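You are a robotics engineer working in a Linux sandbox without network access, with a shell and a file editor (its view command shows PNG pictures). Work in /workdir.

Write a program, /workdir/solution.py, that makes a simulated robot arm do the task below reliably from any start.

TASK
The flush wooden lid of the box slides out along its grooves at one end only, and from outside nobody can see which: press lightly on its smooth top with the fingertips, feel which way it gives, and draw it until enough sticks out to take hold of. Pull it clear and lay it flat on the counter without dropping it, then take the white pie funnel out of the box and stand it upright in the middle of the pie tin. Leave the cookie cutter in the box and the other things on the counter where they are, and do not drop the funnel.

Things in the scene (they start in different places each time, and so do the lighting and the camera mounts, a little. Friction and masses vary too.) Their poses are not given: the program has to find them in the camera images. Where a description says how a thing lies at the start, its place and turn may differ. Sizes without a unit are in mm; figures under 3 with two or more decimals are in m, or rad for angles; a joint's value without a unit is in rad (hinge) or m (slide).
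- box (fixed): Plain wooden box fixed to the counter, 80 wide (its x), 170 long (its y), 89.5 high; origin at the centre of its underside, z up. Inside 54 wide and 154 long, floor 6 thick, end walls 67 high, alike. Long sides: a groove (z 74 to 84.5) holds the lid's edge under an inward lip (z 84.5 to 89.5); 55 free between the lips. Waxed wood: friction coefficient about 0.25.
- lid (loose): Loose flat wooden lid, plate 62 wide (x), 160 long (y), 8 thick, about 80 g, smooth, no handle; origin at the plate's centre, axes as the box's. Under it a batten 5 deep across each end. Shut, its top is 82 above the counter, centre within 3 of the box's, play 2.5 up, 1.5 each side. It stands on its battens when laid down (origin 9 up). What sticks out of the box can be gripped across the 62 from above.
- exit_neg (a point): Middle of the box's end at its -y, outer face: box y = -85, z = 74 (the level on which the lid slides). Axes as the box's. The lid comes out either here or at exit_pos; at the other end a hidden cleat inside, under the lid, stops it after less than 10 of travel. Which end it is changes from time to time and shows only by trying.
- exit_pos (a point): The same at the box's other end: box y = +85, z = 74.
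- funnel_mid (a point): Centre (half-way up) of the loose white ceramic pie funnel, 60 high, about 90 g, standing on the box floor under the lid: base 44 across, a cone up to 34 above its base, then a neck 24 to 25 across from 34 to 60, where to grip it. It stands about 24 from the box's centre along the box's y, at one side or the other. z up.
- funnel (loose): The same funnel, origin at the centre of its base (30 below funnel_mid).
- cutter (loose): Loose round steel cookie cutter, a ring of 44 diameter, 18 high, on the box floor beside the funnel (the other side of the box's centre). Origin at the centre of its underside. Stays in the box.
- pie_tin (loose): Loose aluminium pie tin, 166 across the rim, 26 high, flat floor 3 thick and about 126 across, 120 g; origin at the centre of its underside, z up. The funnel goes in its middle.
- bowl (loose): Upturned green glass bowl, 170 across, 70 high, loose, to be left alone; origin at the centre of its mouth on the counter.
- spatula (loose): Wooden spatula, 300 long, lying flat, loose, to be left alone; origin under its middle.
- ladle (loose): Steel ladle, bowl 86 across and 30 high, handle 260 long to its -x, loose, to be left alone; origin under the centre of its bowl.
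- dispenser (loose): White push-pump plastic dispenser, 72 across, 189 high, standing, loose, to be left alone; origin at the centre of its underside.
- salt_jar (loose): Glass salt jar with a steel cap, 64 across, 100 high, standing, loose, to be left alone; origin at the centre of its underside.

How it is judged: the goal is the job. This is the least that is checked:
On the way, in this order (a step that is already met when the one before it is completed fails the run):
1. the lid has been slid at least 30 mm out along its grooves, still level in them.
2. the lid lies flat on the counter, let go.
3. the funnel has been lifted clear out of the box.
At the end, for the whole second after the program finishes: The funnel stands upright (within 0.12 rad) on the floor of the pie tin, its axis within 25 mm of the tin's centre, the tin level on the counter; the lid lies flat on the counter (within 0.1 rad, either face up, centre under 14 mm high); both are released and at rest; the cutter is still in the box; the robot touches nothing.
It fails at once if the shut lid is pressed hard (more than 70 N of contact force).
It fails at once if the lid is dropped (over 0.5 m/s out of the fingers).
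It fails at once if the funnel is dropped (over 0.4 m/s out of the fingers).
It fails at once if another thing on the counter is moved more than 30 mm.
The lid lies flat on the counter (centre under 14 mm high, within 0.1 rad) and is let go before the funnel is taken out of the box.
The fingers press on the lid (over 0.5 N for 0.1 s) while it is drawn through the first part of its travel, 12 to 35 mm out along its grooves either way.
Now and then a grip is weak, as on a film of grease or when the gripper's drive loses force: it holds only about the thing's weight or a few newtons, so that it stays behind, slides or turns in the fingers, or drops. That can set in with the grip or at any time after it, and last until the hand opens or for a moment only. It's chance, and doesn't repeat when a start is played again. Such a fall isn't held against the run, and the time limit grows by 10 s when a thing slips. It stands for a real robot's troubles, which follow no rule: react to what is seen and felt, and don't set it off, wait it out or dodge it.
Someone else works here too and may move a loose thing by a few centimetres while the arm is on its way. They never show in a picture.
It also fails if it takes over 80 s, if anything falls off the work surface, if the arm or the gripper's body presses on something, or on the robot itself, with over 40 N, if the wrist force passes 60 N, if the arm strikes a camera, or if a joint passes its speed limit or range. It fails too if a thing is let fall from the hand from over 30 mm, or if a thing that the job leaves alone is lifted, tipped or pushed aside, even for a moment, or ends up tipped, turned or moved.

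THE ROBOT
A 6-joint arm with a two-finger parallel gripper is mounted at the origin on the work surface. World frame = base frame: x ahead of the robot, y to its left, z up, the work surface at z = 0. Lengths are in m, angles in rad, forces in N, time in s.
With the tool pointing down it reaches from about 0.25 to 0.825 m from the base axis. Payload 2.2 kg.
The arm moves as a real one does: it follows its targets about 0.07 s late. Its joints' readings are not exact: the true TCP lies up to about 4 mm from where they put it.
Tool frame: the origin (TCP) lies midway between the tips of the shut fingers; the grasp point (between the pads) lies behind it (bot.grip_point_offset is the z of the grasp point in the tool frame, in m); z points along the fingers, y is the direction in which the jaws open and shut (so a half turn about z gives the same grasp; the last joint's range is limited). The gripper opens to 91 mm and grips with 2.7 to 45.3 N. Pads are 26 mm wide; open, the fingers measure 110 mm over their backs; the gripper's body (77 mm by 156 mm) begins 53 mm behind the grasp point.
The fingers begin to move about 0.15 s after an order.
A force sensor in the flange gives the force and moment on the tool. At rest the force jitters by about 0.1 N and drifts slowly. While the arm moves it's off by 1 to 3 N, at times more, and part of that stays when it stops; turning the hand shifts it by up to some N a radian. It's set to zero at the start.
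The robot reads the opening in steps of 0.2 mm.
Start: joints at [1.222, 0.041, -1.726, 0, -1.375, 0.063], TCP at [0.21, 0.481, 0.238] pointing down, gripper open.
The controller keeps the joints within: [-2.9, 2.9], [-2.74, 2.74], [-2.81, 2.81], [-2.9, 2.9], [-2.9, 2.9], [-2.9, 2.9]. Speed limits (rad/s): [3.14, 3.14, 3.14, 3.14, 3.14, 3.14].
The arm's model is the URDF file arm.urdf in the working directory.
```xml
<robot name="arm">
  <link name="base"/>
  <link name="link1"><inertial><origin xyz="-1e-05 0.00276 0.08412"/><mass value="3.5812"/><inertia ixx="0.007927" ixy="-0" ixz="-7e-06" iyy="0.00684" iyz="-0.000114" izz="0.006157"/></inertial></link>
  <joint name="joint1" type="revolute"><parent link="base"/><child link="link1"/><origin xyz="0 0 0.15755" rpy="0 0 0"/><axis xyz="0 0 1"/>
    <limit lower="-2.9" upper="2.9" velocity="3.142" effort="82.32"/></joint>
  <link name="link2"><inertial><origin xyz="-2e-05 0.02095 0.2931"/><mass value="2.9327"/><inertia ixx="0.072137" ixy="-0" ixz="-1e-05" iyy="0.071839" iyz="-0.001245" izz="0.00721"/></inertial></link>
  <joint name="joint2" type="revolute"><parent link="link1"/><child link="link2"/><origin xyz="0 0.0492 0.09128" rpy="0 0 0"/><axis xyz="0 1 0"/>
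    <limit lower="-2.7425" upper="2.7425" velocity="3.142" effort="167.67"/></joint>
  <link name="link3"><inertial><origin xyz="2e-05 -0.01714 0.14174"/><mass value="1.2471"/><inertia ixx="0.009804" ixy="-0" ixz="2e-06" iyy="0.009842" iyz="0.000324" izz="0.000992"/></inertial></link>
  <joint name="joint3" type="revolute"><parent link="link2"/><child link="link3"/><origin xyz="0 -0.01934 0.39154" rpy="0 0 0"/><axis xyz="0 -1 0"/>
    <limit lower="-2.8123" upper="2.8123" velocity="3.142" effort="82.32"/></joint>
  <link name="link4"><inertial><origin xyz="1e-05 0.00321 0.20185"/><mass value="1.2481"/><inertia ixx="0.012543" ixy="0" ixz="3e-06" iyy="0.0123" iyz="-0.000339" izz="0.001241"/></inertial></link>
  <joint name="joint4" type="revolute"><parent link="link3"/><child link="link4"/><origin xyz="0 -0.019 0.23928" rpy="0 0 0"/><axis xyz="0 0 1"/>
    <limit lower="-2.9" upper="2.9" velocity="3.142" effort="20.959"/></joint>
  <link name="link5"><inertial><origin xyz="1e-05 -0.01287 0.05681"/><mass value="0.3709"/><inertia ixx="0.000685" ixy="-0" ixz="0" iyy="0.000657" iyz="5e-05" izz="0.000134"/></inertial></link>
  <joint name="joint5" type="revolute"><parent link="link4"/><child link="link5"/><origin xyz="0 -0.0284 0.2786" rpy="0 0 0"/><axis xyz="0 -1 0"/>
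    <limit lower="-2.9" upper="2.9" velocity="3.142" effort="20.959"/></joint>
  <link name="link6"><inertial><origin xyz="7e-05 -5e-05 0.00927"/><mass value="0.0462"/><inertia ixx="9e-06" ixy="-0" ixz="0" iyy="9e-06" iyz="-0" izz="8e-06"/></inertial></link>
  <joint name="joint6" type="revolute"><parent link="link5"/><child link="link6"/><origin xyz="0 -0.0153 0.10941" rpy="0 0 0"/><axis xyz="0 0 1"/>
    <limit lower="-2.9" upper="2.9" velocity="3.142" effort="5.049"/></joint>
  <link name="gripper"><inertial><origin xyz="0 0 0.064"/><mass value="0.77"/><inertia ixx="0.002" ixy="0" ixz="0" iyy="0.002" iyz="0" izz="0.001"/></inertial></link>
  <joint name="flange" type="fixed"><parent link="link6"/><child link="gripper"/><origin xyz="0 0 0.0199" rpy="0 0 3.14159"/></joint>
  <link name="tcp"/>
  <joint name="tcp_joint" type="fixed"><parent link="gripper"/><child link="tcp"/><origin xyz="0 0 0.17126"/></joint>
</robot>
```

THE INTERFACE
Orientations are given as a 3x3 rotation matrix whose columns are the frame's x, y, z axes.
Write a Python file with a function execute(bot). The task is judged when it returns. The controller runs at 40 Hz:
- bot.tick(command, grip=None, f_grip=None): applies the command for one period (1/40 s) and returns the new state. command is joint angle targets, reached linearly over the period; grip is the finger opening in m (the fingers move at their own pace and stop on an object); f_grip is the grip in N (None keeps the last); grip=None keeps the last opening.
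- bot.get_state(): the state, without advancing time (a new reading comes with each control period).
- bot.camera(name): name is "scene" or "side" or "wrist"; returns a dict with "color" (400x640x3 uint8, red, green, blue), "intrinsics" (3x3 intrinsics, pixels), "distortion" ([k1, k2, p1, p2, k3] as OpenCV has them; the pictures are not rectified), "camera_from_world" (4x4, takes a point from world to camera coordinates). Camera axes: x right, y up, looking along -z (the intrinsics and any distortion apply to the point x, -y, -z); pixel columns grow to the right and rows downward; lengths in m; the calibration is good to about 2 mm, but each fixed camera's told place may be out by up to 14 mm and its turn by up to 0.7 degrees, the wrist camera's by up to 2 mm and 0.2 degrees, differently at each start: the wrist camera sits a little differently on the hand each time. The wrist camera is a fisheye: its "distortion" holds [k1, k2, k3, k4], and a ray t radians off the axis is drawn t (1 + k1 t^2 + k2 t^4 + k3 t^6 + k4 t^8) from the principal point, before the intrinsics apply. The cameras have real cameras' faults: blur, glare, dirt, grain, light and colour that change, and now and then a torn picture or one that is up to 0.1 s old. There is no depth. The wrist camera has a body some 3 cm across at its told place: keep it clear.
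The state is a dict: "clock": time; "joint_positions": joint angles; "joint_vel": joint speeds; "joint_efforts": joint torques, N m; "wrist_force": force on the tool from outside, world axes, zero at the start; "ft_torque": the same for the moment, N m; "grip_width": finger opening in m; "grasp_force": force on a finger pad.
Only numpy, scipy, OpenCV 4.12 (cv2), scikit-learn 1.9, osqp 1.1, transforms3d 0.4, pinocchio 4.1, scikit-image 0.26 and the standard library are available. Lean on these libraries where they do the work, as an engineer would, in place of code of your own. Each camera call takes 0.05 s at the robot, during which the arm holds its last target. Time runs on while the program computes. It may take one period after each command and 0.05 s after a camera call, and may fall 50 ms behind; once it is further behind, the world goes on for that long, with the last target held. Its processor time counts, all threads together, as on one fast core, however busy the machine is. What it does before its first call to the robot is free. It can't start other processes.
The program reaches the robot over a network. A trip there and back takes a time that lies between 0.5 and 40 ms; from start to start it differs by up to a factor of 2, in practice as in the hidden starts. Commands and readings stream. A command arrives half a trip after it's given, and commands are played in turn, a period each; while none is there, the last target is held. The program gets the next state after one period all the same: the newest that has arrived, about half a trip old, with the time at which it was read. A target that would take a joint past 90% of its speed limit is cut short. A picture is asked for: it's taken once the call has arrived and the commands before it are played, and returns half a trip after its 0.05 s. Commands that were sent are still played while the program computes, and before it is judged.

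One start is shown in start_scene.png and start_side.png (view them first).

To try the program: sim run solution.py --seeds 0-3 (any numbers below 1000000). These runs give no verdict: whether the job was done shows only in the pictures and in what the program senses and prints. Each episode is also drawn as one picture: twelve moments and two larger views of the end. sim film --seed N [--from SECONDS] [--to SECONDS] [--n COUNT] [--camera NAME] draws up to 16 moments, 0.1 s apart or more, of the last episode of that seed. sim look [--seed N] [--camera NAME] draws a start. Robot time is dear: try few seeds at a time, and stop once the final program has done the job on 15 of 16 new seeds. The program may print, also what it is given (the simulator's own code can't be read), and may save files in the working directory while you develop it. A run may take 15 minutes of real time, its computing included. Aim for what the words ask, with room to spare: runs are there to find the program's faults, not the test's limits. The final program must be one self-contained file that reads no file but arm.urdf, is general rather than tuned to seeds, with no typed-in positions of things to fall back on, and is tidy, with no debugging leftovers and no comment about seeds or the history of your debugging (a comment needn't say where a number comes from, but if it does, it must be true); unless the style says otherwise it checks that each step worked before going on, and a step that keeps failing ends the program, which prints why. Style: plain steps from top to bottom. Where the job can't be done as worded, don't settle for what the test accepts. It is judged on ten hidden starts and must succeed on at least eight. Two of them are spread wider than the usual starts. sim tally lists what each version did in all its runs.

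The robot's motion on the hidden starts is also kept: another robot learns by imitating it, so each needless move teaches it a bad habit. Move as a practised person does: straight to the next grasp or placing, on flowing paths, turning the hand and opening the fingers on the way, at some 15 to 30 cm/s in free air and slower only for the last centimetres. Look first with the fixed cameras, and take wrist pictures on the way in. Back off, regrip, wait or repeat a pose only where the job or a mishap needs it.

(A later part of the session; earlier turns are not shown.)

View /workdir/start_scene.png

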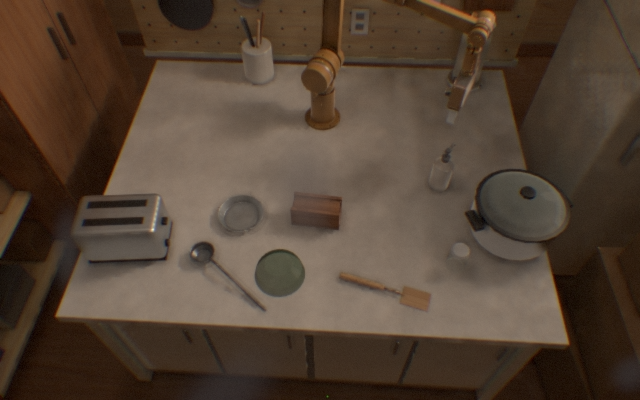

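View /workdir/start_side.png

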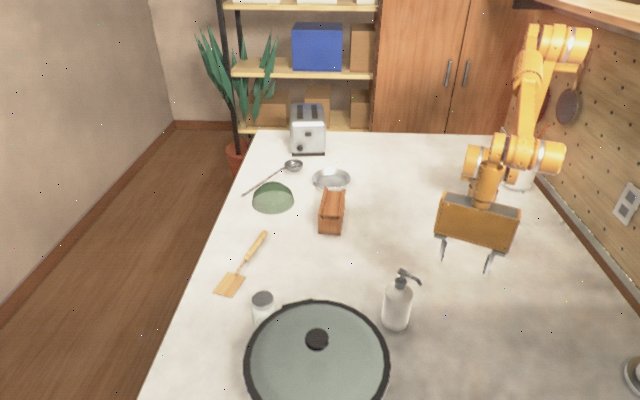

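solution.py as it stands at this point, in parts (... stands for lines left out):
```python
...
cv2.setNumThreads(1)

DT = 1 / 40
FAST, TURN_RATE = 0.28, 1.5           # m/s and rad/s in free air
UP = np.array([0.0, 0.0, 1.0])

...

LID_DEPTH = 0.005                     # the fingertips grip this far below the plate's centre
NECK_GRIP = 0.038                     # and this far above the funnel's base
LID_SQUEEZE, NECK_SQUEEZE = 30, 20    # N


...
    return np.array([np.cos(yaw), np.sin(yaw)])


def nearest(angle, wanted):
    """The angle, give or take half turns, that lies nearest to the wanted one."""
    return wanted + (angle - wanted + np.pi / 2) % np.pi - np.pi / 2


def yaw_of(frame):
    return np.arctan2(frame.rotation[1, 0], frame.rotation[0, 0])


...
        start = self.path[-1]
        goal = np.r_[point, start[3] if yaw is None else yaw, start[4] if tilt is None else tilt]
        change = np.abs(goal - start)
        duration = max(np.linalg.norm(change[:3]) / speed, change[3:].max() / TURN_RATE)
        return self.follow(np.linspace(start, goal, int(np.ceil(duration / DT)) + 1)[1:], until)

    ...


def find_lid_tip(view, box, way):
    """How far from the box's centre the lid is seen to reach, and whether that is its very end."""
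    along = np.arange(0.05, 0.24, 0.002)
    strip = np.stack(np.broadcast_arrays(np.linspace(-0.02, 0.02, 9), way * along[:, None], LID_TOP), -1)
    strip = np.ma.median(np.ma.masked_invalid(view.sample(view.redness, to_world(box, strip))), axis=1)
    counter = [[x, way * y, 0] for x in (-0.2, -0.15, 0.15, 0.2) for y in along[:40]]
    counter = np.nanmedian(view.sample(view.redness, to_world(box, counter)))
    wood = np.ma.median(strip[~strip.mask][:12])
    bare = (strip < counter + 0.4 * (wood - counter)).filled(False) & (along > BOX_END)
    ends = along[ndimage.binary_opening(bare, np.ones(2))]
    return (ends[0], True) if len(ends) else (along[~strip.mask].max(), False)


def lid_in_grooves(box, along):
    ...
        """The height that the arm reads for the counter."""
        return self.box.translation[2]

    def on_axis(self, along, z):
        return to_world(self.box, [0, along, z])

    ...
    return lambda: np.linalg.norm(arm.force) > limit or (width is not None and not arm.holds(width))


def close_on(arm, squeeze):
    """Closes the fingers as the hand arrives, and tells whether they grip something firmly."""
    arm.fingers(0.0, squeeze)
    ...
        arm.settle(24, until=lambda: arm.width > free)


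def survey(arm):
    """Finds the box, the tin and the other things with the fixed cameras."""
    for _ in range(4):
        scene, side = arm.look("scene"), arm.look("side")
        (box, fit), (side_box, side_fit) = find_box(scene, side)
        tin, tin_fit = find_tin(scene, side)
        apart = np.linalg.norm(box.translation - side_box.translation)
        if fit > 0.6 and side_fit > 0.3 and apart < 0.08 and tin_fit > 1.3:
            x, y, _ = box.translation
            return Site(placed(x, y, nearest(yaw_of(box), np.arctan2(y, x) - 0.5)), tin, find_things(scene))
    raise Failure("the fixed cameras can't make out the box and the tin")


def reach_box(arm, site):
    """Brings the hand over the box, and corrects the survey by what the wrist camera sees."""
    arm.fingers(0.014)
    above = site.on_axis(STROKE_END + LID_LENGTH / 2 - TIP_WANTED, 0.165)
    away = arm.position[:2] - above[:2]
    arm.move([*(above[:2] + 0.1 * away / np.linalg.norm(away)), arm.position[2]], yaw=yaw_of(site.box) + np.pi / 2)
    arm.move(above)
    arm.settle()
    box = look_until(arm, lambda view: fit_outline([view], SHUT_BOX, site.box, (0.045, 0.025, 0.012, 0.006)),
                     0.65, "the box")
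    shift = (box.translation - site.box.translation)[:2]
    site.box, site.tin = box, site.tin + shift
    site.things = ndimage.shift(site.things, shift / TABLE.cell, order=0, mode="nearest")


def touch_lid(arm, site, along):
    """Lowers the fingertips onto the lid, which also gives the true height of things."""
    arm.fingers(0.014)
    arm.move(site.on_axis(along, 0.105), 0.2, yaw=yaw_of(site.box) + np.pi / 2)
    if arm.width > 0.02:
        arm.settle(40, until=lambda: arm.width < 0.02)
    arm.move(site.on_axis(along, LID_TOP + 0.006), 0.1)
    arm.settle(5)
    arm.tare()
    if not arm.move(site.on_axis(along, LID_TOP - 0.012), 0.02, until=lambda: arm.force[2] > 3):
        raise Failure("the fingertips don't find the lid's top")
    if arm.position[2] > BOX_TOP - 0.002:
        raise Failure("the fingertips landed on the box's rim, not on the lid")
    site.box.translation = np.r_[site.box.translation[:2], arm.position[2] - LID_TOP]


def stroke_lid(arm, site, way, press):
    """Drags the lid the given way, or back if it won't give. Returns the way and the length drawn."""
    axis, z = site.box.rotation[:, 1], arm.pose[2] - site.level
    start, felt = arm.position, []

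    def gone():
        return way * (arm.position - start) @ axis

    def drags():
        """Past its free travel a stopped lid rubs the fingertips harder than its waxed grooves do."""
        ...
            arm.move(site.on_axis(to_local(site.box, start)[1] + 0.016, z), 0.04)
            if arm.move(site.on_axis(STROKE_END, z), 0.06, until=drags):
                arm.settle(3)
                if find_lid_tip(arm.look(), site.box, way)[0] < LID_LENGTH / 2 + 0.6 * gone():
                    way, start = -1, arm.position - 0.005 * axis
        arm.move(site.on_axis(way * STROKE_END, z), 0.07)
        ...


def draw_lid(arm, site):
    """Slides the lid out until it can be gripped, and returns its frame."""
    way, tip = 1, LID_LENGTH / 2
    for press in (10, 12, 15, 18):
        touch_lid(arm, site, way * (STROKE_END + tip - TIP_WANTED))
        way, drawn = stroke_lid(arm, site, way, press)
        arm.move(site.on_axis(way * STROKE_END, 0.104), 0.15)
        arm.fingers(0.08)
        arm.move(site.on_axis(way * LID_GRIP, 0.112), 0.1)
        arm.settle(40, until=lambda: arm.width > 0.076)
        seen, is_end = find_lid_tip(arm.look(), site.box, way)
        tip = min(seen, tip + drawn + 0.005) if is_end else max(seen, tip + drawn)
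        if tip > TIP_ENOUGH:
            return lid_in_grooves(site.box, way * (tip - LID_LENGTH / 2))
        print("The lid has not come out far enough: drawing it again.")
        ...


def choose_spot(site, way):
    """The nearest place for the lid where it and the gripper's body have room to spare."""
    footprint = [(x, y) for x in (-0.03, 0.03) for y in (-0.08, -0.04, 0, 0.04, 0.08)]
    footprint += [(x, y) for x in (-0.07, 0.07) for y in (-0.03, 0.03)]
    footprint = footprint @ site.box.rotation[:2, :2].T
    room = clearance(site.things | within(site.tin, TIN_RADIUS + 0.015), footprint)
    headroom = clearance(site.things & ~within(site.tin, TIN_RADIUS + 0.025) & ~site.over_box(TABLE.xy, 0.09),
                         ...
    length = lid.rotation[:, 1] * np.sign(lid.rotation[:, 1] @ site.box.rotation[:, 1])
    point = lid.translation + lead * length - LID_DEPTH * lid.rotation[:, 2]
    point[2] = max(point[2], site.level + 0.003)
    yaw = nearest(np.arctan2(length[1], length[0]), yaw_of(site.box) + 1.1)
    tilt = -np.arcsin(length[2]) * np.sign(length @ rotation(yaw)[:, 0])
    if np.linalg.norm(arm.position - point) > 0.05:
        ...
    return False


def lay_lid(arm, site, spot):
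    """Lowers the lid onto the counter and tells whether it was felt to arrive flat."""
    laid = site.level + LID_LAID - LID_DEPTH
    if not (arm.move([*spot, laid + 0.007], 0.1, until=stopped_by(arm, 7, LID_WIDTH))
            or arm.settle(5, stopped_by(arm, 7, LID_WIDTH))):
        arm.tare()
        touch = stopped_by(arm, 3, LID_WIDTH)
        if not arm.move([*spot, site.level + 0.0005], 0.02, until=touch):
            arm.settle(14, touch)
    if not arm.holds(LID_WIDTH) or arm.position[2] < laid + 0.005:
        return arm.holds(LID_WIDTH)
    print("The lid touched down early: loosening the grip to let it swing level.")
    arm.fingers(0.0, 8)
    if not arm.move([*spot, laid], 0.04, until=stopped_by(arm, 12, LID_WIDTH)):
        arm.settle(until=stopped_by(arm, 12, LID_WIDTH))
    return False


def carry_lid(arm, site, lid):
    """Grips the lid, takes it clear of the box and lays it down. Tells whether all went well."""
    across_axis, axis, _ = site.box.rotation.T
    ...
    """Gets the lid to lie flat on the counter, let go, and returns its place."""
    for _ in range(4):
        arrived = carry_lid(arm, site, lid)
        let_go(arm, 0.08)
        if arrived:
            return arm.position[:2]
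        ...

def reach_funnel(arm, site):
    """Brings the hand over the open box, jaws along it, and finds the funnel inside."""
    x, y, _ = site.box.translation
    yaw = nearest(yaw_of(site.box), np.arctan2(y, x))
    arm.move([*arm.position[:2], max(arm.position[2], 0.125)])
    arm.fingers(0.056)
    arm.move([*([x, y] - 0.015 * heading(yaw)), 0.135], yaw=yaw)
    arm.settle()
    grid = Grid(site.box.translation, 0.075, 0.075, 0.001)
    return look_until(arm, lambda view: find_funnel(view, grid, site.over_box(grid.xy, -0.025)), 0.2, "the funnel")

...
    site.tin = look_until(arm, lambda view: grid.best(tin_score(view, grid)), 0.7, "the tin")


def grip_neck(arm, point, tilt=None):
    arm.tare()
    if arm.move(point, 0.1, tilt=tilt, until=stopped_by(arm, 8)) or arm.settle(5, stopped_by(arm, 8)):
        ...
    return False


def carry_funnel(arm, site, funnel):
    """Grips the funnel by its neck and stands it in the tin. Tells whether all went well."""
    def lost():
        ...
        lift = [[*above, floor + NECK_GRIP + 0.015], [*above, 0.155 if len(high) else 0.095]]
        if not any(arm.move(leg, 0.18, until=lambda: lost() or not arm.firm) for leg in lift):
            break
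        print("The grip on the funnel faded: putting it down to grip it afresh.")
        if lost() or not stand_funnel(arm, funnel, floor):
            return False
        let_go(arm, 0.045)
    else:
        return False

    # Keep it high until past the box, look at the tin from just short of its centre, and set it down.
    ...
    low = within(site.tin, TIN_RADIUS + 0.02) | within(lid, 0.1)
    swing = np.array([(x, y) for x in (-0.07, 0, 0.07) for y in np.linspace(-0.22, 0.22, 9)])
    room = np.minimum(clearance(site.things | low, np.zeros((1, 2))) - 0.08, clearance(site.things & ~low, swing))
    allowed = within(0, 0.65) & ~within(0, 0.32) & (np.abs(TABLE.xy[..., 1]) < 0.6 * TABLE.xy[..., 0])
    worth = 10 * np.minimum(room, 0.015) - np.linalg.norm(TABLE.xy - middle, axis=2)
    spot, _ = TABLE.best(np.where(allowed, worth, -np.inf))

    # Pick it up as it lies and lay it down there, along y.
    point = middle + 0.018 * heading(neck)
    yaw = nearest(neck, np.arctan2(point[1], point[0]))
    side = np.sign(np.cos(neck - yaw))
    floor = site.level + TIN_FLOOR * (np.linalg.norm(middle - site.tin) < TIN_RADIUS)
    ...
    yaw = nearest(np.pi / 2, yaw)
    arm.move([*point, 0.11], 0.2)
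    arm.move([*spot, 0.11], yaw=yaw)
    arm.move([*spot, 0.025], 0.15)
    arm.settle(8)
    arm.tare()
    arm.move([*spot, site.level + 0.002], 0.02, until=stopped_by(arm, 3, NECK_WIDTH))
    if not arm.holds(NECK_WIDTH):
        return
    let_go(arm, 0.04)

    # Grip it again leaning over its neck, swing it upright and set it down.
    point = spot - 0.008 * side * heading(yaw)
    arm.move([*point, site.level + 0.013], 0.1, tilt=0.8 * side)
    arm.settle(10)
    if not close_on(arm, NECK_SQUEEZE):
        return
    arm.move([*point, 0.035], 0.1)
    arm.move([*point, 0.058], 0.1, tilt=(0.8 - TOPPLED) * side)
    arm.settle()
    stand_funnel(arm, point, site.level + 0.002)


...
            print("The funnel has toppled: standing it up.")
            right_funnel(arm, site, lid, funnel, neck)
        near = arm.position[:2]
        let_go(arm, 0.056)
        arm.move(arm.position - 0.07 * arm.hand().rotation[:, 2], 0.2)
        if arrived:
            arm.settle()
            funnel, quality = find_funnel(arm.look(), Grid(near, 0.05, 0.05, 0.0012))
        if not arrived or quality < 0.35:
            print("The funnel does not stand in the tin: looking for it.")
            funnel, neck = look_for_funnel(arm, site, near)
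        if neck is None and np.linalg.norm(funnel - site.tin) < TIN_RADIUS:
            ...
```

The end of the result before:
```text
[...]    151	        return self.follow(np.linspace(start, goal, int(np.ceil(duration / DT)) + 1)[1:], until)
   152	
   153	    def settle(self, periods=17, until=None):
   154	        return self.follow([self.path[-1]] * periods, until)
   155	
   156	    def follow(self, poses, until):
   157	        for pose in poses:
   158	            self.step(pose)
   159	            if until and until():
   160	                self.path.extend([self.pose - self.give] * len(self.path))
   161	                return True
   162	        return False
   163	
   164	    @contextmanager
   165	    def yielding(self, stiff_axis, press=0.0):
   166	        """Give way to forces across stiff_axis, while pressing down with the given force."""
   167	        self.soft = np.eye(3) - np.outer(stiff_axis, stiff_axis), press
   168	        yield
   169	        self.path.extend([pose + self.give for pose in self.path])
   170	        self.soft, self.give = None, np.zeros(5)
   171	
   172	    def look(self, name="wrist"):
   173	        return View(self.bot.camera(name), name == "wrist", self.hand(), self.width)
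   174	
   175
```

```bash
cd /workdir; python - <<'E'
s=open('solution.py').read()
def rep(a,b,n=1):
    global s
    assert s.count(a)>=1,a
    s=s.replace(a,b)
def block(a,b,new):
    global s
    s=s[:s.index(a)]+new+s[s.index(b):]
rep("FAST, TURN_RATE = 0.28, 1.5           # m/s and rad/s in free air","FAST = 0.28                           # m/s in free air\nTURN_RATES = 1.5, 0.9                 # rad/s of the hand's yaw and tilt")
rep("change[3:].max() / TURN_RATE)","*(change[3:] / TURN_RATES))")
rep('''def nearest(''','''def azimuth(point):
    return np.arctan2(point[1], point[0])


def nearest(''')
rep("    return np.arctan2(frame.rotation[1, 0], frame.rotation[0, 0])","    return azimuth(frame.rotation[:, 0])")
rep('''    wood = np.ma.median(strip[~strip.mask][:12])
''','''    wood = np.median(strip.compressed()[:12])
''')
rep('''    """How far from the box's centre the lid is seen to reach, and whether that is its very end."""''','''    """How far from the box's centre the wood is seen to end; infinity if it runs on out of sight."""''')
rep('''    ends = along[ndimage.binary_opening(bare, np.ones(2))]
    return (ends[0], True) if len(ends) else (along[~strip.mask].max(), False)
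''','''    return along[ndimage.binary_opening(bare, np.ones(2))].min(initial=np.inf)
''')
rep("site.box, way)[0] <","site.box, way) <")
rep('''        seen, is_end = find_lid_tip(arm.look(), site.box, way)
        tip = min(seen, tip + drawn + 0.005) if is_end else max(seen, tip + drawn)
''','''        tip = min(find_lid_tip(arm.look(), site.box, way), tip + drawn)
''')
rep('''        way, drawn = stroke_lid(arm, site, way, press)
''','''        way, drawn = stroke_lid(arm, site, way, press)
        site.box = pin.SE3(site.box.rotation, np.r_[site.box.translation[:2], arm.position[2] - LID_TOP])
''')
rep('''    """Slides the lid out until it can be gripped, and returns its frame."""''','''    """Slides the lid out until it can be gripped, and returns its frame. Pressing on its top
    also tells at what height the arm reads things."""''')
rep('''    def on_axis(''','''    @property
    def lid_yaw(self):
        """The hand's yaw with its jaws across the box."""
        return yaw_of(self.box) + np.pi / 2

    def on_axis(''')
rep("yaw_of(site.box) + np.pi / 2","site.lid_yaw")
rep("yaw_of(site.box) + 1.1","site.lid_yaw - 0.6")
rep("nearest(np.arctan2(length[1], length[0]),","nearest(azimuth(length),")
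rep("nearest(neck, np.arctan2(point[1], point[0]))","nearest(neck, azimuth(point))")
rep('''    x, y, _ = site.box.translation
    yaw = nearest(yaw_of(site.box), np.arctan2(y, x))
''','''    centre = site.box.translation[:2]
    yaw = nearest(yaw_of(site.box), azimuth(centre))
''')
rep("([x, y] - 0.015 * heading(yaw))","(centre - 0.015 * heading(yaw))")
rep("grid = Grid(site.box.translation, 0.075","grid = Grid(centre, 0.075")
rep('''def close_on(''','''def touch_down(arm, xy, expected, legs, also=lambda: False):
    """Lowers the hand through legs of (height over the expected one, speed) until it is pushed
    back or also() holds. A touch well above the expected height has to last to count."""
    def touching():
        return arm.force[2] > 3.5 or also()

    for above, speed in legs:
        arm.tare()
        while expected + above < arm.pose[2] and arm.move([*xy, expected + above], speed, until=touching):
            if arm.position[2] < expected + 0.004 or not arm.settle(4, until=lambda: not touching()):
                return True
    return arm.settle(until=touching)


def close_on(''')
block("def survey","def stroke_lid",'''def survey(arm):
    """Finds the box, the tin and the other things with the fixed cameras."""
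    for _ in range(4):
        scene, side = arm.look("scene"), arm.look("side")
        (box, fit), (side_box, side_fit) = find_box(scene, side)
        tin, tin_fit = find_tin(scene, side)
        agree = np.linalg.norm(box.translation - side_box.translation) < 0.06
        if tin_fit > 1.3 and (fit > 0.85 or (agree and fit + side_fit > 1.1)):
            x, y, _ = box.translation
            yaw = nearest(yaw_of(box), azimuth(box.translation) - 0.9)    # keeps the last joint in range
            return Site(placed(x, y, yaw), tin, find_things(scene))
    raise Failure("the fixed cameras can't make out the box and the tin")


def reach_box(arm, site):
    """Brings the hand over the box, and corrects the survey by what the wrist camera sees."""
    def refit(view):
        fit = fit_outline([view], SHUT_BOX, site.box, (0.045, 0.025, 0.012, 0.006))
        for x, y in ((0.03, 0), (-0.03, 0), (0, 0.03), (0, -0.03)):
            if fit[1] < 0.85:
                other = fit_outline([view], SHUT_BOX, site.box * placed(x, y, 0), (0.045, 0.025, 0.012, 0.006))
                fit = max(fit, other, key=lambda result: result[1])
        return fit

    arm.fingers(PRESS_OPENING)
    above = site.on_axis(STROKE_END + LID_LENGTH / 2 - TIP_WANTED, 0.165)
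    away = arm.position[:2] - above[:2]
    arm.move([*(above[:2] + 0.1 * away / np.linalg.norm(away)), arm.position[2]], yaw=site.lid_yaw)
    arm.move(above)
    arm.settle()
    box = look_until(arm, refit, 0.65, "the box")
    shift = (box.translation - site.box.translation)[:2]
    site.box, site.tin = box, site.tin + shift
    site.things = ndimage.shift(site.things, shift / TABLE.cell, order=0, mode="nearest")


def touch_lid(arm, site, along):
    """Lowers the fingertips onto the lid, between the box's lips."""
    arm.fingers(PRESS_OPENING)
    x, y, top = site.on_axis(along, LID_TOP)
    arm.move([x, y, top + 0.023], 0.2, yaw=site.lid_yaw)
    if arm.width > PRESS_OPENING + 0.006:
        arm.settle(40, until=lambda: arm.width < PRESS_OPENING + 0.006)
    arm.move([x, y, top + 0.006], 0.1)
    arm.settle(5)
    if not touch_down(arm, (x, y), top, [(-0.012, 0.02)]):
        raise Failure("the fingertips don't find the lid's top")
    if arm.position[2] > BOX_TOP - 0.002:
        raise Failure("the fingertips landed on the box's rim, not on the lid")


''')
rep('''LID_SQUEEZE, NECK''','''PRESS_OPENING, LID_OPENING, NECK_OPENING = 0.014, 0.080, 0.056
LID_SQUEEZE, NECK''')
rep("arm.fingers(0.08)","arm.fingers(LID_OPENING)"); rep("arm.width > 0.076","arm.width > LID_OPENING - 0.004"); rep("let_go(arm, 0.08)","let_go(arm, LID_OPENING)")
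rep("arm.fingers(0.056)","arm.fingers(NECK_OPENING)"); rep("let_go(arm, 0.056)","let_go(arm, NECK_OPENING)")
rep("for y in (-0.03, 0.03)]\n","for y in (-0.03, 0.03)] + [(0, 0.1)]\n")
rep("where it and the gripper's body have room to spare","where it, the gripper's body and its camera have room to spare")
block("def lay_lid","def carry_lid",'''def lay_lid(arm, site, spot):
    """Lowers the lid onto the counter and tells whether it was felt to arrive flat."""
    laid = site.level + LID_LAID - LID_DEPTH
    touched = touch_down(arm, spot, laid, [(0.007, 0.1), (-0.0035, 0.02)], lambda: not arm.holds(LID_WIDTH))
    if not arm.holds(LID_WIDTH) or arm.position[2] < laid + 0.006:
        return touched and arm.holds(LID_WIDTH)
    print("The lid touched down early: loosening the grip to let it swing level.")
    arm.fingers(0.0, 8)
    if not arm.move([*spot, laid], 0.04, until=stopped_by(arm, 12, LID_WIDTH)):
        arm.settle(until=stopped_by(arm, 12, LID_WIDTH))
    return False


''')
block("def grip_neck","def carry_funnel",'''def grip_neck(arm, point):
    arm.tare()
    if arm.move(point, 0.1, until=stopped_by(arm, 8)) or arm.settle(5, stopped_by(arm, 8)):
        return False
    return close_on(arm, NECK_SQUEEZE) and arm.holds(NECK_WIDTH)


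def stand_funnel(arm, xy, floor):
    """Lowers the funnel until it is felt to stand: it pushes back, or rides up in a weak grip."""
    width = arm.width
    touched = touch_down(arm, xy, floor + NECK_GRIP, [(0.025, 0.12), (0.007, 0.06), (-0.022, 0.02)],
                         lambda: arm.width > width + 0.001 or not arm.holds(NECK_WIDTH))
    return touched and arm.holds(NECK_WIDTH)


''')
rep('''        print("The grip on the funnel faded: putting it down to grip it afresh.")
        if lost() or not stand_funnel(arm, funnel, floor):
            return False
        let_go(arm, 0.045)
''','''        if lost() or not stand_funnel(arm, funnel, floor):
            return False
        print("The grip on the funnel faded: put it down to grip it afresh.")
        let_go(arm, 0.045)
''')
rep("~within(0, 0.32) & (np.abs(TABLE.xy[..., 1]) < 0.6 *","~within(0, 0.34) & (np.abs(TABLE.xy[..., 1]) < 0.5 *")
rep('''    arm.move([*spot, 0.025], 0.15)
    arm.settle(8)
    arm.tare()
    arm.move([*spot, site.level + 0.002], 0.02, until=stopped_by(arm, 3, NECK_WIDTH))
''','''    touch_down(arm, spot, site.level + 0.006, [(0.03, 0.15), (0.007, 0.06), (-0.004, 0.02)])
''')
rep('''    arm.move([*point, site.level + 0.013], 0.1, tilt=0.8 * side)
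    arm.settle(10)
''','''    arm.move([*spot, 0.014], 0.1)
    arm.move([*point, 0.02], 0.1, tilt=0.8 * side)
    arm.move([*point, site.level + 0.013], 0.02)
    arm.settle(10)
''')
rep("stand_funnel(arm, point, site.level + 0.002)","stand_funnel(arm, point, site.level)")
rep('''            print("The funnel does not stand in the tin: looking for it.")''','''            print("The funnel is not yet standing in the tin: looking for it.")''')
open('solution.py','w').write(s)
E
sed -n '175,$p' solution.py; awk 'length>120' solution.py
```

```text
        self.path.extend([pose + self.give for pose in self.path])
        self.soft, self.give = None, np.zeros(5)

    def look(self, name="wrist"):
        return View(self.bot.camera(name), name == "wrist", self.hand(), self.width)


# ---------------------------------------------------------------- vision

def crosses(blocks, eye, points):
    """Whether the rays from the eye through the points meet any of the blocks."""
    inverse = 1 / ((points - eye).reshape(-1, 3).T + 1e-12)
    hit = np.zeros(inverse.shape[1], bool)
    for low, high in blocks - eye:
        a, b = low[:, None] * inverse, high[:, None] * inverse
        hit |= np.minimum(a, b).max(0, initial=0) < np.maximum(a, b).min(0)
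    return hit.reshape(points.shape[:-1])


class Grid:
    """A square-celled patch of the horizontal plane; rows run along x, columns along y."""

    def __init__(self, centre, half_x, half_y, cell):
        self.cell = cell
        self.shape = 2 * round(half_x / cell) + 1, 2 * round(half_y / cell) + 1
        self.xy = centre[:2] + (np.stack(np.indices(self.shape), -1) - np.array(self.shape) // 2) * cell

    def points(self, z):
        return np.dstack([self.xy, np.full(self.shape, z)])

    def best(self, score):
        index = np.unravel_index(np.argmax(score), self.shape)
        return self.xy[index], score[index]


TABLE = Grid(np.array([0.45, 0.0]), 0.48, 0.85, 0.005)


def within(centre, radius):
    return np.linalg.norm(TABLE.xy - centre, axis=2) < radius


REACH = within(0, 0.81) & ~within(0, 0.26)


class View:
    """One picture, as log brightness and as redness, which tells wood in any light."""

    def __init__(self, shot, on_wrist, hand, width):
        self.on_wrist = on_wrist
        self.lens = cv2.fisheye if on_wrist else cv2
        self.intrinsics = np.array(shot["intrinsics"], float)
        self.distortion = np.array(shot["distortion"], float)
        self.frame = pin.SE3(np.diag([1.0, -1, -1, 1]) @ shot["camera_from_world"]).inverse()
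        colour = cv2.medianBlur(shot["color"], 3) if on_wrist else shot["color"]
        logs = cv2.split(cv2.log(cv2.GaussianBlur(colour.astype(np.float32), (0, 0), 0.7) + 6))
        self.light = sum(logs) / 3
        # The wrist camera can wash wood out until only its lack of blue is left.
        self.redness = logs[0] - ((logs[1] + logs[2]) / 2 if on_wrist else logs[1])
        self.hand = hand
        finger = np.array([[[-0.014, -0.002, -0.07], [0.014, 0.013, 0.002]],
                           [[-0.016, -0.002, -0.09], [0.016, 0.038, -0.062]]]) + [0, width / 2, 0]
        body = [[[-0.025, -0.085, -0.14], [0.025, 0.085, -0.087]]]
        self.gripper = np.vstack([finger, np.sort(finger * [1, -1, 1], axis=1), body])

    @property
    def eye(self):
        return self.frame.translation

    def hidden(self, points):
        """Whether the gripper is seen in the direction of the points."""
        return crosses(self.gripper, to_local(self.hand, self.eye), to_local(self.hand, points))

    def sample(self, image, points):
        """The image's values at world points; NaN where they can't be seen."""
        local = to_local(self.frame, points).reshape(-1, 1, 3)
        pixels = self.lens.projectPoints(local, np.zeros(3), np.zeros(3), self.intrinsics, self.distortion)[0]
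        values = ndimage.map_coordinates(image, pixels.reshape(-1, 2).T[::-1], order=1, cval=np.nan)
        return np.where(self.hidden(points), np.nan, values.reshape(points.shape[:-1]))

    def plan(self, image, grid, z):
        """The image as seen from above, for things at height z."""
        x, y = grid.xy[0, 0]
        to_camera = self.frame.inverse().homogeneous[:3] @ [[0, grid.cell, x], [grid.cell, 0, y], [0, 0, z], [0, 0, 1]]
        maps = self.lens.initUndistortRectifyMap(self.intrinsics, self.distortion, np.linalg.inv(to_camera),
                                                 np.eye(3), grid.shape[::-1], cv2.CV_32FC1)
        return cv2.remap(image, *maps, cv2.INTER_LINEAR, borderMode=cv2.BORDER_REPLICATE)


def outline(blocks, eye, gap=0.008):
    """Points on the silhouette of a solid, and the outward directions there."""
    points, normals = [], []
    for block in blocks:
        for k, a, b in np.ndindex(3, 2, 2):
            i, j = (k + 1) % 3, (k + 2) % 3
            if ((eye[i] > block[a, i]) == a) != ((eye[j] > block[b, j]) == b):
                run = np.arange(block[0, k] + gap / 2, block[1, k], gap)
                edge = np.zeros((len(run), 3))
                edge[:, k], edge[:, i], edge[:, j] = run, block[a, i], block[b, j]
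                normal = np.cross(edge - eye, np.eye(3)[k])
                normal *= np.sum(normal * (edge - block.mean(0)), 1, keepdims=True)
                points.append(edge)
                normals.append(normal / np.linalg.norm(normal, axis=1, keepdims=True))
    points, normals = np.vstack(points), np.vstack(normals)
    outer = ~crosses(blocks, eye, points + 0.002 * normals)
    return points[outer], normals[outer]


def edge_offsets(view, blocks, frame, reach, beside):
    """For each visible silhouette point: how it moves with the frame, how far off the wood's
    edge is found, how sharp that edge is, and the size of a pixel there."""
    points, normals = outline(blocks, to_local(frame, view.eye))
    pixel = np.linalg.norm(view.eye - frame.translation) / view.intrinsics[0, 0]
    offsets = np.linspace(-reach, reach, 33)
    probes = to_world(frame, points[:, None] + offsets[:, None] * normals[:, None])
    profiles = view.sample(view.redness, probes)
    if beside is not None:
        profiles[crosses(BOX, to_local(beside, view.eye), to_local(beside, probes))] = np.nan
    blur = max(0.7, 0.6 * pixel / (offsets[1] - offsets[0]))
    fall = np.nan_to_num(-ndimage.gaussian_filter1d(profiles, blur, axis=1, order=1, truncate=2.5))
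    rows = np.c_[normals, np.cross(points, normals), offsets[fall.argmax(1)], fall.max(1), np.full(len(fall), pixel)]
    return rows[np.isfinite(profiles[:, 14:19]).all(1)]


def fit_outline(views, blocks, frame, reaches, free=(0, 1, 5), beside=None):
    """Moves a wooden solid's frame until its silhouette lies on the pictures' edges, leaving out
    those of the box beside it. Returns the frame and the share of the silhouette that agrees."""
    for reach in reaches:
        rows = np.vstack([edge_offsets(view, blocks, frame, reach, beside) for view in views])
        if len(rows) < 12:
            return frame, 0.0
        found, sharpness, pixel = rows[:, 6:].T
        weight = np.clip(sharpness / max(np.percentile(sharpness, 60), 1e-6), 0, 1)
        jac = rows[:, free] * weight[:, None]
        fit = least_squares(lambda step: jac @ step - weight * found, np.zeros(len(free)), lambda _: jac,
                            loss="cauchy", f_scale=reach / 6, x_scale="jac", gtol=None, max_nfev=12)
        frame = frame * pin.exp6(fit.x @ np.eye(6)[list(free)])
    return frame, np.mean((np.abs(fit.fun) < 2 * pixel * weight) & (weight > 0.25))


def find_box(scene, side):
    """The shut box's frame as each of the two fixed cameras has it."""
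    scores = []
    for view in (scene, side):
        wood = ndimage.white_tophat(cv2.blur(view.plan(view.redness, TABLE, 0.045), (3, 3)), 45)
        scores.append(cv2.blur(ndimage.grey_opening(wood, 11), (17, 17)))
    both = np.minimum(*[ndimage.maximum_filter(score, 7) for score in scores])
    xy, _ = TABLE.best((both + 0.2 * scores[0]) * REACH)
    guess, _ = max((fit_outline([scene], SHUT_BOX, placed(*xy, yaw), (0.05, 0.025)) for yaw in (-0.8, 0, 0.8, 1.6)),
                   key=lambda fit: fit[1])
    return [fit_outline([view], SHUT_BOX, guess, (0.05, 0.025, 0.015)) for view in (scene, side)]


def edge_field(view, grid, z):
    """Sharp edges seen from above, as complex numbers with twice the angle of their normal,
    so that it does not matter which side is the brighter."""
    light = view.plan(view.light, grid, z)
    dx, dy = np.gradient(cv2.GaussianBlur(light, (0, 0), 0.8) - cv2.GaussianBlur(light, (0, 0), 3))
    edges = cv2.Canny((2000 * dy).astype(np.int16), (2000 * dx).astype(np.int16), 6, 16, L2gradient=True) > 0
    if view.on_wrist:
        edges &= ~view.hidden(grid.points(z))
    slope = dx + 1j * dy
    return edges * slope ** 2 / (np.abs(slope) ** 2 + 0.012 ** 2)


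def match_edges(field, template):
    return sum(cv2.filter2D(part(field), -1, part(template), borderType=cv2.BORDER_CONSTANT)
               for part in (np.real, np.imag))


def ring_score(view, grid, z, radius):
    """How much of a level circle about each cell of the grid is drawn by edges."""
    cells = radius / grid.cell
    span = np.arange(-int(cells) - 3, int(cells) + 4)
    spoke = np.add.outer(span, 1j * span)
    ring = np.exp(2j * np.angle(spoke) - (np.abs(spoke) - cells) ** 2 / 2) / (2 * np.pi * cells)
    return match_edges(edge_field(view, grid, z), ring)


def tin_score(view, grid):
    """The tin shows as two circles, its rim and the edge of its floor."""
    return ring_score(view, grid, 0.026, 0.0805) + ring_score(view, grid, TIN_FLOOR, 0.0645)


def find_tin(scene, side):
    """The tin's centre. The bowl is as round and as wide, but it is the greener of the two."""
    green = 0
    for view in (scene, side):
        redness = view.plan(view.redness, TABLE, 0.03)
        counter = cv2.resize(ndimage.median_filter(redness[::6, ::6], 13), TABLE.shape[::-1])
        green = green + cv2.blur(counter - redness, (21, 21))
    score = tin_score(scene, TABLE) + ndimage.maximum_filter(tin_score(side, TABLE), 13)
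    bowl, _ = TABLE.best(green * np.minimum(ndimage.maximum_filter(score * REACH, 21), 1.5))
    return TABLE.best(score * (REACH & ~within(bowl, 0.12)))


def find_things(scene):
    """Cells of the counter that are not plain: things, and their sharper shadows."""
    edges = sum(np.hypot(*np.gradient(cv2.GaussianBlur(scene.plan(image, TABLE, 0), (0, 0), 1)))
                for image in (scene.light, scene.redness))
    marked = ndimage.binary_opening(edges > max(0.025, 3 * np.median(edges[REACH])), np.ones((2, 2)))
    return ndimage.binary_fill_holes(marked)


def find_lid_tip(view, box, way):
    """How far from the box's centre the wood is seen to end; infinity if it runs on out of sight."""
    along = np.arange(0.05, 0.24, 0.002)
    strip = np.stack(np.broadcast_arrays(np.linspace(-0.02, 0.02, 9), way * along[:, None], LID_TOP), -1)
    strip = np.ma.median(np.ma.masked_invalid(view.sample(view.redness, to_world(box, strip))), axis=1)
    counter = [[x, way * y, 0] for x in (-0.2, -0.15, 0.15, 0.2) for y in along[:40]]
    counter = np.nanmedian(view.sample(view.redness, to_world(box, counter)))
    wood = np.median(strip.compressed()[:12])
    bare = (strip < counter + 0.4 * (wood - counter)).filled(False) & (along > BOX_END)
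    return along[ndimage.binary_opening(bare, np.ones(2))].min(initial=np.inf)


def lid_in_grooves(box, along):
    """The lid's frame with its centre this far along the box. Past the box's end it tips by its play."""
    overhang = abs(along) - BOX_END
    droop = np.clip(0.0025 / max(LID_LENGTH / 2 - overhang, 0.005), 0, 0.45) if overhang > 0.01 else 0.0
    centre = np.array([0, along, LID_MIDDLE - droop * overhang])
    return box * pin.SE3(rotation(0, 0, -np.sign(along) * droop), centre)


def find_loose_lid(views, box, near):
    """The lid's frame wherever it has got to, from two wrist pictures, and the fit's quality.
    Lying flat and still being in the grooves are preferred to any other pose that fits as well."""
    view, grid, z0 = views[0], Grid(near, 0.2, 0.2, 0.003), 0.03
    redness = view.plan(view.redness, grid, z0)
    shown = ~view.hidden(grid.points(z0)) & ~crosses(BOX, to_local(box, view.eye), to_local(box, grid.points(z0)))
    excess = (redness - np.median(redness[shown])) * shown
    wood = ndimage.binary_opening(excess > max(0.04, 0.4 * np.percentile(excess, 98)), np.ones((9, 9)))
    patches, _ = ndimage.label(wood)
    fits = [(box, 0.0)]

    def attempt(guess, free, bonus):
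        lid, quality = fit_outline(views, LID, guess, (0.02, 0.012, 0.006, 0.004), free, box)
        if -0.002 < lid.translation[2] < 0.1 and lid.rotation[2, 2] > 0.6:
            fits.append((lid, quality + bonus))

    for label in np.argsort(-np.bincount(patches.ravel())[1:])[:2] + 1:
        corners = cv2.boxPoints(cv2.minAreaRect(grid.xy[patches == label].astype(np.float32)))
        ends = (corners + np.roll(corners, 1, 0)) / 2
        for k in np.flatnonzero(np.linalg.norm(corners - np.roll(corners, 1, 0), axis=1) < 0.1):
            inward = np.r_[ends[k - 2] - ends[k], 0] / np.linalg.norm(ends[k - 2] - ends[k])
            ray = (np.r_[ends[k], z0] - view.eye) / (z0 - view.eye[2])
            flat, raised, high = [pin.SE3(rotation(np.arctan2(-inward[0], inward[1])),
                                          view.eye + ray * (z - view.eye[2]) + inward * LID_LENGTH / 2)
                                  for z in (LID_LAID, 0.04, LID_MIDDLE)]
            attempt(flat, (0, 1, 5), 0.06)
            along = to_local(box, high.translation)[1]
            if abs(along) < BOX_END + LID_LENGTH / 2:
                attempt(lid_in_grooves(box, along), (0, 1, 5), 0.15)
            for guess in (flat, raised):
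                attempt(guess, (0, 1, 2, 3, 5), 0.0)
    return max(fits, key=lambda fit: fit[1])


def find_funnel(view, grid, allowed=True):
    """Where the funnel stands, told by its top: a dark hole in a white ring."""
    z = FUNNEL_HEIGHT + TIN_FLOOR
    light = cv2.GaussianBlur(view.plan(view.light, grid, z), (0, 0), 0.0012 / grid.cell)
    white = light - np.maximum(view.plan(view.redness, grid, z), 0)
    around = np.round(0.0095 / grid.cell * np.exp(2j * np.pi * np.arange(12) / 12))
    ring = np.sort([np.roll(white, (int(p.real), int(p.imag)), (0, 1)) for p in around], axis=0)[1]
    hole = cv2.dilate(light, cv2.getStructuringElement(cv2.MORPH_ELLIPSE, (round(0.008 / grid.cell) | 1,) * 2))
    return grid.best(np.where(allowed & ~view.hidden(grid.points(z)), ring - hole, -1))


def find_fallen_funnel(view, grid):
    """The middle of the funnel lying on its side and the heading of its neck, by its outline."""
    z = 0.018
    field = edge_field(view, grid, z)
    light, redness = view.plan(view.light, grid, z), view.plan(view.redness, grid, z)
    shown = ~view.hidden(grid.points(z))
    not_white = (np.clip(np.median(light[shown]) - 0.2 - light, 0, 0.5) + 0.2 * ~shown
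                 + np.clip(redness - np.median(redness[shown]), 0, 0.5))
    side = np.array([-30 + 22j, -24 + 22j, 4 + 12.5j, 30 + 12j]) / 1000 / grid.cell
    half = round(0.044 / grid.cell)
    best = (None, -np.inf)
    for neck in np.arange(0, 2 * np.pi, 0.125):
        corners = np.r_[side, side[::-1].conj()] * np.exp(1j * neck) + half * (1 + 1j)
        shape = np.zeros((2 * half + 1,) * 2, np.uint8)
        cv2.fillPoly(shape, [np.round(16 * np.c_[corners.imag, corners.real]).astype(np.int32)], 255, shift=4)
        dx, dy = np.gradient(cv2.GaussianBlur(shape / 255, (0, 0), 1.2))
< truncated lines 286-446 >
...s frame. Pressing on its top
    also tells at what height the arm reads things."""
    way, tip = 1, LID_LENGTH / 2
    for press in (10, 12, 15, 18):
        touch_lid(arm, site, way * (STROKE_END + tip - TIP_WANTED))
        way, drawn = stroke_lid(arm, site, way, press)
        site.box = pin.SE3(site.box.rotation, np.r_[site.box.translation[:2], arm.position[2] - LID_TOP])
        arm.move(site.on_axis(way * STROKE_END, 0.104), 0.15)
        arm.fingers(LID_OPENING)
        arm.move(site.on_axis(way * LID_GRIP, 0.112), 0.1)
        arm.settle(40, until=lambda: arm.width > LID_OPENING - 0.004)
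        tip = min(find_lid_tip(arm.look(), site.box, way), tip + drawn)
        if tip > TIP_ENOUGH:
            return lid_in_grooves(site.box, way * (tip - LID_LENGTH / 2))
        print("The lid has not come out far enough: drawing it again.")
        if tip < 0.12:                # no more than the box's own end seen from this side
            way, tip = -way, LID_LENGTH / 2
    raise Failure("the lid won't slide out either way")


def clearance(taken, footprint):
    """For each cell of TABLE, how far a footprint put there keeps from the taken cells."""
    room = (ndimage.distance_transform_edt(~taken) - ndimage.distance_transform_edt(taken)) * TABLE.cell
    return np.min([np.roll(room, -shift, (0, 1)) for shift in np.round(footprint / TABLE.cell).astype(int)], axis=0)


def choose_spot(site, way):
    """The nearest place for the lid where it, the gripper's body and its camera have room to spare."""
    footprint = [(x, y) for x in (-0.03, 0.03) for y in (-0.08, -0.04, 0, 0.04, 0.08)]
    footprint += [(x, y) for x in (-0.07, 0.07) for y in (-0.03, 0.03)] + [(0, 0.1)]
    footprint = footprint @ site.box.rotation[:2, :2].T
    room = clearance(site.things | within(site.tin, TIN_RADIUS + 0.015), footprint)
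    headroom = clearance(site.things & ~within(site.tin, TIN_RADIUS + 0.025) & ~site.over_box(TABLE.xy, 0.09),
                         footprint)
    start = site.on_axis(way * LID_CLEAR, 0)[:2]
    halfway = ((TABLE.xy + start) / 2 - TABLE.xy[0, 0]) / TABLE.cell
    headroom = ndimage.map_coordinates(headroom, halfway.transpose(2, 0, 1), order=0)
    across, along, _ = np.moveaxis(to_local(site.box, TABLE.points(0)), 2, 0)
    allowed = REACH & ~within(0, 0.3) & (room > 0.005) & ((way * along > LID_CLEAR) | (np.abs(across) > 0.15))
    if not allowed.any():
        raise Failure("there is no free place for the lid")
    worth = 6 * np.minimum(room, 0.035) + 3 * np.minimum(headroom, 0) - np.linalg.norm(TABLE.xy - start, axis=2)
    return TABLE.best(np.where(allowed, worth, -np.inf))[0]


def grip_lid(arm, site, lid, lead):
    """Grips the lid across its plate, `lead` from its centre along the box's y."""
    length = lid.rotation[:, 1] * np.sign(lid.rotation[:, 1] @ site.box.rotation[:, 1])
    point = lid.translation + lead * length - LID_DEPTH * lid.rotation[:, 2]
    point[2] = max(point[2], site.level + 0.003)
    yaw = nearest(azimuth(length), site.lid_yaw - 0.6)
    tilt = -np.arcsin(length[2]) * np.sign(length @ rotation(yaw)[:, 0])
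    if np.linalg.norm(arm.position - point) > 0.05:
        arm.move(point + [0, 0, 0.06], 0.2, yaw, tilt)
        arm.settle(8)
    arm.tare()
    if arm.move(point, 0.1, yaw, tilt, stopped_by(arm, 7)) or arm.settle(7, stopped_by(arm, 7)):
        return False
    return close_on(arm, LID_SQUEEZE) and arm.holds(LID_WIDTH)


def pull_lid(arm, site, along):
    """Pulls the lid along its grooves, gripping afresh if the grip fades while they still bear it."""
    def fading():
        return not arm.firm and abs(along - to_local(site.box, arm.position)[1]) > 0.05

    for _ in range(3):
        with arm.yielding(site.box.rotation[:, 1]):
            if not arm.move(site.on_axis(along, LID_MIDDLE - LID_DEPTH + 0.001), 0.12, site.lid_yaw,
                            0.0, lambda: fading() or not arm.holds(LID_WIDTH)):
                return True
        if not arm.holds(LID_WIDTH):
            return False
        print("The grip on the lid faded: gripping it afresh.")
        let_go(arm, LID_WIDTH + 0.008)
        if not close_on(arm, LID_SQUEEZE):
            return False
        along += np.sign(along) * 0.01
    return False


def lay_lid(arm, site, spot):
    """Lowers the lid onto the counter and tells whether it was felt to arrive flat."""
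    laid = site.level + LID_LAID - LID_DEPTH
    touched = touch_down(arm, spot, laid, [(0.007, 0.1), (-0.0035, 0.02)], lambda: not arm.holds(LID_WIDTH))
    if not arm.holds(LID_WIDTH) or arm.position[2] < laid + 0.006:
        return touched and arm.holds(LID_WIDTH)
    print("The lid touched down early: loosening the grip to let it swing level.")
    arm.fingers(0.0, 8)
    if not arm.move([*spot, laid], 0.04, until=stopped_by(arm, 12, LID_WIDTH)):
        arm.settle(until=stopped_by(arm, 12, LID_WIDTH))
    return False


def carry_lid(arm, site, lid):
    """Grips the lid, takes it clear of the box and lays it down. Tells whether all went well."""
    across_axis, axis, _ = site.box.rotation.T
    across, along, height = to_local(site.box, lid.translation)
    way = np.sign(along)
    in_box = abs(across) < 0.015 and abs(along) < LID_CLEAR and height > 0.03
    lead = way * max(LID_GRIP - abs(along), 0) if in_box else 0.0
    spot = choose_spot(site, way) + lead * axis[:2]
    if not grip_lid(arm, site, lid, lead):
        return False

    if not in_box:
        arm.move([*arm.position[:2], 0.11], 0.15, tilt=0.0, until=lambda: not arm.holds(LID_WIDTH))
        arm.move([*spot, 0.11], yaw=site.lid_yaw, until=lambda: not arm.holds(LID_WIDTH))
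        return arm.holds(LID_WIDTH) and lay_lid(arm, site, spot)

    for farther in (0.0, 0.05):
        out = way * (LID_CLEAR + farther) + lead
        if not pull_lid(arm, site, out):
            return False
        aside, ahead, _ = to_local(site.box, [*spot, 0])
        legs = [[*spot, 0.045]]
        if way * (ahead - out) < -0.005:          # round the box's corner first
            legs.insert(0, site.on_axis(out, LID_MIDDLE - LID_DEPTH) + np.clip(aside, -0.1, 0.1) * across_axis)
        if not any(arm.move(leg, 0.2, until=stopped_by(arm, 9, LID_WIDTH)) for leg in legs):
            break
        if not arm.holds(LID_WIDTH):
            return False
        print("The lid is caught: pulling it farther.")
        spot = spot + way * 0.05 * axis[:2] * (abs(aside) < 0.1)
    return lay_lid(arm, site, spot)


def look_for_lid(arm, site):
    """Backs off after a mishap and finds the lid from two places above it."""
    near = arm.position
    arm.move(near - 0.04 * arm.hand().rotation[:, 2], 0.15)
    views = []
    for offset in ([0.03, -0.07, 0], [-0.05, -0.03, 0]):
        arm.move([*(near + site.box.rotation @ offset)[:2], 0.17], yaw=site.lid_yaw, tilt=0.0)
        arm.settle(20)
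        views.append(arm.look())
    lid, quality = find_loose_lid(views, site.box, near)
    if quality < 0.6:
        raise Failure("the lid is lost from sight")
    return lid


def remove_lid(arm, site, lid):
    """Gets the lid to lie flat on the counter, let go, and returns its place."""
    for _ in range(4):
        arrived = carry_lid(arm, site, lid)
        let_go(arm, LID_OPENING)
        if arrived:
            return arm.position[:2]
        print("The lid did not arrive as it should: looking for it.")
        lid = look_for_lid(arm, site)
        if lid.translation[2] - site.level < LID_LAID + 0.004 and lid.rotation[2, 2] > np.cos(0.08):
            return lid.translation[:2]
    raise Failure("the lid could not be laid flat")


def reach_funnel(arm, site):
    """Brings the hand over the open box, jaws along it, and finds the funnel inside."""
    centre = site.box.translation[:2]
    yaw = nearest(yaw_of(site.box), azimuth(centre))
    arm.move([*arm.position[:2], max(arm.position[2], 0.125)])
    arm.fingers(NECK_OPENING)
    arm.move([*(centre - 0.015 * heading(yaw)), 0.135], yaw=yaw)
    arm.settle()
    grid = Grid(centre, 0.075, 0.075, 0.001)
    return look_until(arm, lambda view: find_funnel(view, grid, site.over_box(grid.xy, -0.025)), 0.2, "the funnel")


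def look_for_tin(arm, site):
    grid = Grid(site.tin, 0.16, 0.16, 0.002)
    site.tin = look_until(arm, lambda view: grid.best(tin_score(view, grid)), 0.7, "the tin")


def grip_neck(arm, point):
    arm.tare()
    if arm.move(point, 0.1, until=stopped_by(arm, 8)) or arm.settle(5, stopped_by(arm, 8)):
        return False
    return close_on(arm, NECK_SQUEEZE) and arm.holds(NECK_WIDTH)


def stand_funnel(arm, xy, floor):
    """Lowers the funnel until it is felt to stand: it pushes back, or rides up in a weak grip."""
    width = arm.width
    touched = touch_down(arm, xy, floor + NECK_GRIP, [(0.025, 0.12), (0.007, 0.06), (-0.022, 0.02)],
                         lambda: arm.width > width + 0.001 or not arm.holds(NECK_WIDTH))
    return touched and arm.holds(NECK_WIDTH)


def carry_funnel(arm, site, funnel):
    """Grips the funnel by its neck and stands it in the tin. Tells whether all went well."""
    def lost():
        return not arm.holds(NECK_WIDTH)

    inside = site.over_box(funnel, 0.0)
    floor = site.level + (BOX_FLOOR if inside else TIN_FLOOR)
    if inside:
        across, along, _ = to_local(site.box, [*funnel, 0])
        funnel = to_world(site.box, [np.clip(across, -0.004, 0.004), along, 0])[:2]
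    toward = site.tin - funnel
    route = np.linspace(funnel, site.tin - toward * min(1, 0.025 / np.linalg.norm(toward)), 40)
    high = route[site.over_box(route, 0.035)]

    # Grip it and lift it straight up. The arm lags toward its base as it starts to rise, so aim a little out.
    above = funnel * (1 + 0.003 / np.linalg.norm(funnel))
    arm.move([*funnel, 0.105], 0.15)
    for _ in range(3):
        if not grip_neck(arm, [*funnel, floor + NECK_GRIP]):
            return False
        lift = [[*above, floor + NECK_GRIP + 0.015], [*above, 0.155 if len(high) else 0.095]]
        if not any(arm.move(leg, 0.18, until=lambda: lost() or not arm.firm) for leg in lift):
            break
        if lost() or not stand_funnel(arm, funnel, floor):
            return False
        print("The grip on the funnel faded: put it down to grip it afresh.")
        let_go(arm, 0.045)
    else:
        return False

    # Keep it high until past the box, look at the tin from just short of its centre, and set it down.
    legs = [[*xy, 0.15] for xy in high[-1:]] + [[*route[-1], 0.095]]
    if any(arm.move(leg, until=lost) for leg in legs) or arm.settle(until=lost):
        return False
    look_for_tin(arm, site)
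    return stand_funnel(arm, site.tin, site.level + TIN_FLOOR)


def look_for_funnel(arm, site, near):
    """Finds the funnel after a mishap. Returns its place, and its neck's heading if it has toppled."""
    arm.move([*arm.position[:2], max(arm.position[2], 0.13)], 0.2, tilt=0.0)
    for look in range(5):
        arm.move([*(near - 0.055 * heading(arm.pose[3])), 0.15])
        arm.settle(22)
        view = arm.look()
        xy, quality = find_funnel(view, Grid(near, 0.16, 0.16, 0.0012))
        if quality > 0.35:
            return xy, None
        (xy, neck), quality = find_fallen_funnel(view, Grid(near, 0.16, 0.16, 0.0015))
        if quality > 0.42 and look > 0 and np.linalg.norm(xy - near) < 0.008:     # it has stopped rolling
            return xy, neck
        near = xy if quality > 0.38 else near + 0.08 * heading(2.1 * look)
    raise Failure("the funnel is lost from sight")


def right_funnel(arm, site, lid, middle, neck):
    """Takes the toppled funnel to an open place and stands it up: the hand leans one way to
    grip it and swings over to the other."""
    low = within(site.tin, TIN_RADIUS + 0.02) | within(lid, 0.1)
    swing = np.array([(x, y) for x in (-0.07, 0, 0.07) for y in np.linspace(-0.22, 0.22, 9)])
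    room = np.minimum(clearance(site.things | low, np.zeros((1, 2))) - 0.08, clearance(site.things & ~low, swing))
    allowed = within(0, 0.65) & ~within(0, 0.34) & (np.abs(TABLE.xy[..., 1]) < 0.5 * TABLE.xy[..., 0])
    worth = 10 * np.minimum(room, 0.015) - np.linalg.norm(TABLE.xy - middle, axis=2)
    spot, _ = TABLE.best(np.where(allowed, worth, -np.inf))

    # Pick it up as it lies and lay it down there, along y.
    point = middle + 0.018 * heading(neck)
    yaw = nearest(neck, azimuth(point))
    side = np.sign(np.cos(neck - yaw))
    floor = site.level + TIN_FLOOR * (np.linalg.norm(middle - site.tin) < TIN_RADIUS)
    arm.fingers(0.05)
    arm.move([*point, 0.11], yaw=yaw)
    arm.move([*point, 0.06], 0.15)
    arm.settle(8)
    if not grip_neck(arm, [*point, floor + 0.006]):
        return
    yaw = nearest(np.pi / 2, yaw)
    arm.move([*point, 0.11], 0.2)
    arm.move([*spot, 0.11], yaw=yaw)
    touch_down(arm, spot, site.level + 0.006, [(0.03, 0.15), (0.007, 0.06), (-0.004, 0.02)])
    if not arm.holds(NECK_WIDTH):
        return
    let_go(arm, 0.04)

    # Grip it again leaning over its neck, swing it upright and set it down.
    point = spot - 0.008 * side * heading(yaw)
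    arm.move([*spot, 0.014], 0.1)
    arm.move([*point, 0.02], 0.1, tilt=0.8 * side)
    arm.move([*point, site.level + 0.013], 0.02)
    arm.settle(10)
    if not close_on(arm, NECK_SQUEEZE):
        return
    arm.move([*point, 0.035], 0.1)
    arm.move([*point, 0.058], 0.1, tilt=(0.8 - TOPPLED) * side)
    arm.settle()
    stand_funnel(arm, point, site.level)


def move_funnel(arm, site, funnel, lid):
    """Gets the funnel to stand in the middle of the tin, let go."""
    neck = None
    for _ in range(5):
        arrived = False
        if neck is None:
            arrived = carry_funnel(arm, site, funnel)
        else:
            print("The funnel has toppled: standing it up.")
            right_funnel(arm, site, lid, funnel, neck)
        near = arm.position[:2]
        let_go(arm, NECK_OPENING)
        arm.move(arm.position - 0.07 * arm.hand().rotation[:, 2], 0.2)
        if arrived:
            arm.settle()
            funnel, quality = find_funnel(arm.look(), Grid(near, 0.05, 0.05, 0.0012))
        if not arrived or quality < 0.35:
            print("The funnel is not yet standing in the tin: looking for it.")
            funnel, neck = look_for_funnel(arm, site, near)
        if neck is None and np.linalg.norm(funnel - site.tin) < TIN_RADIUS:
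            look_for_tin(arm, site)
            if np.linalg.norm(funnel - site.tin) < 0.012:
                return
    raise Failure("the funnel could not be stood in the middle of the tin")


def execute(bot):
    arm = Arm(bot)
    try:
        site = survey(arm)
        reach_box(arm, site)
        drawn_lid = draw_lid(arm, site)
        laid_lid = remove_lid(arm, site, drawn_lid)
        funnel = reach_funnel(arm, site)
        move_funnel(arm, site, funnel, laid_lid)
        print("Done: the lid lies on the counter and the funnel stands in the tin.")
    except Failure as why:
        print(f"Stopped: {why}.")
```

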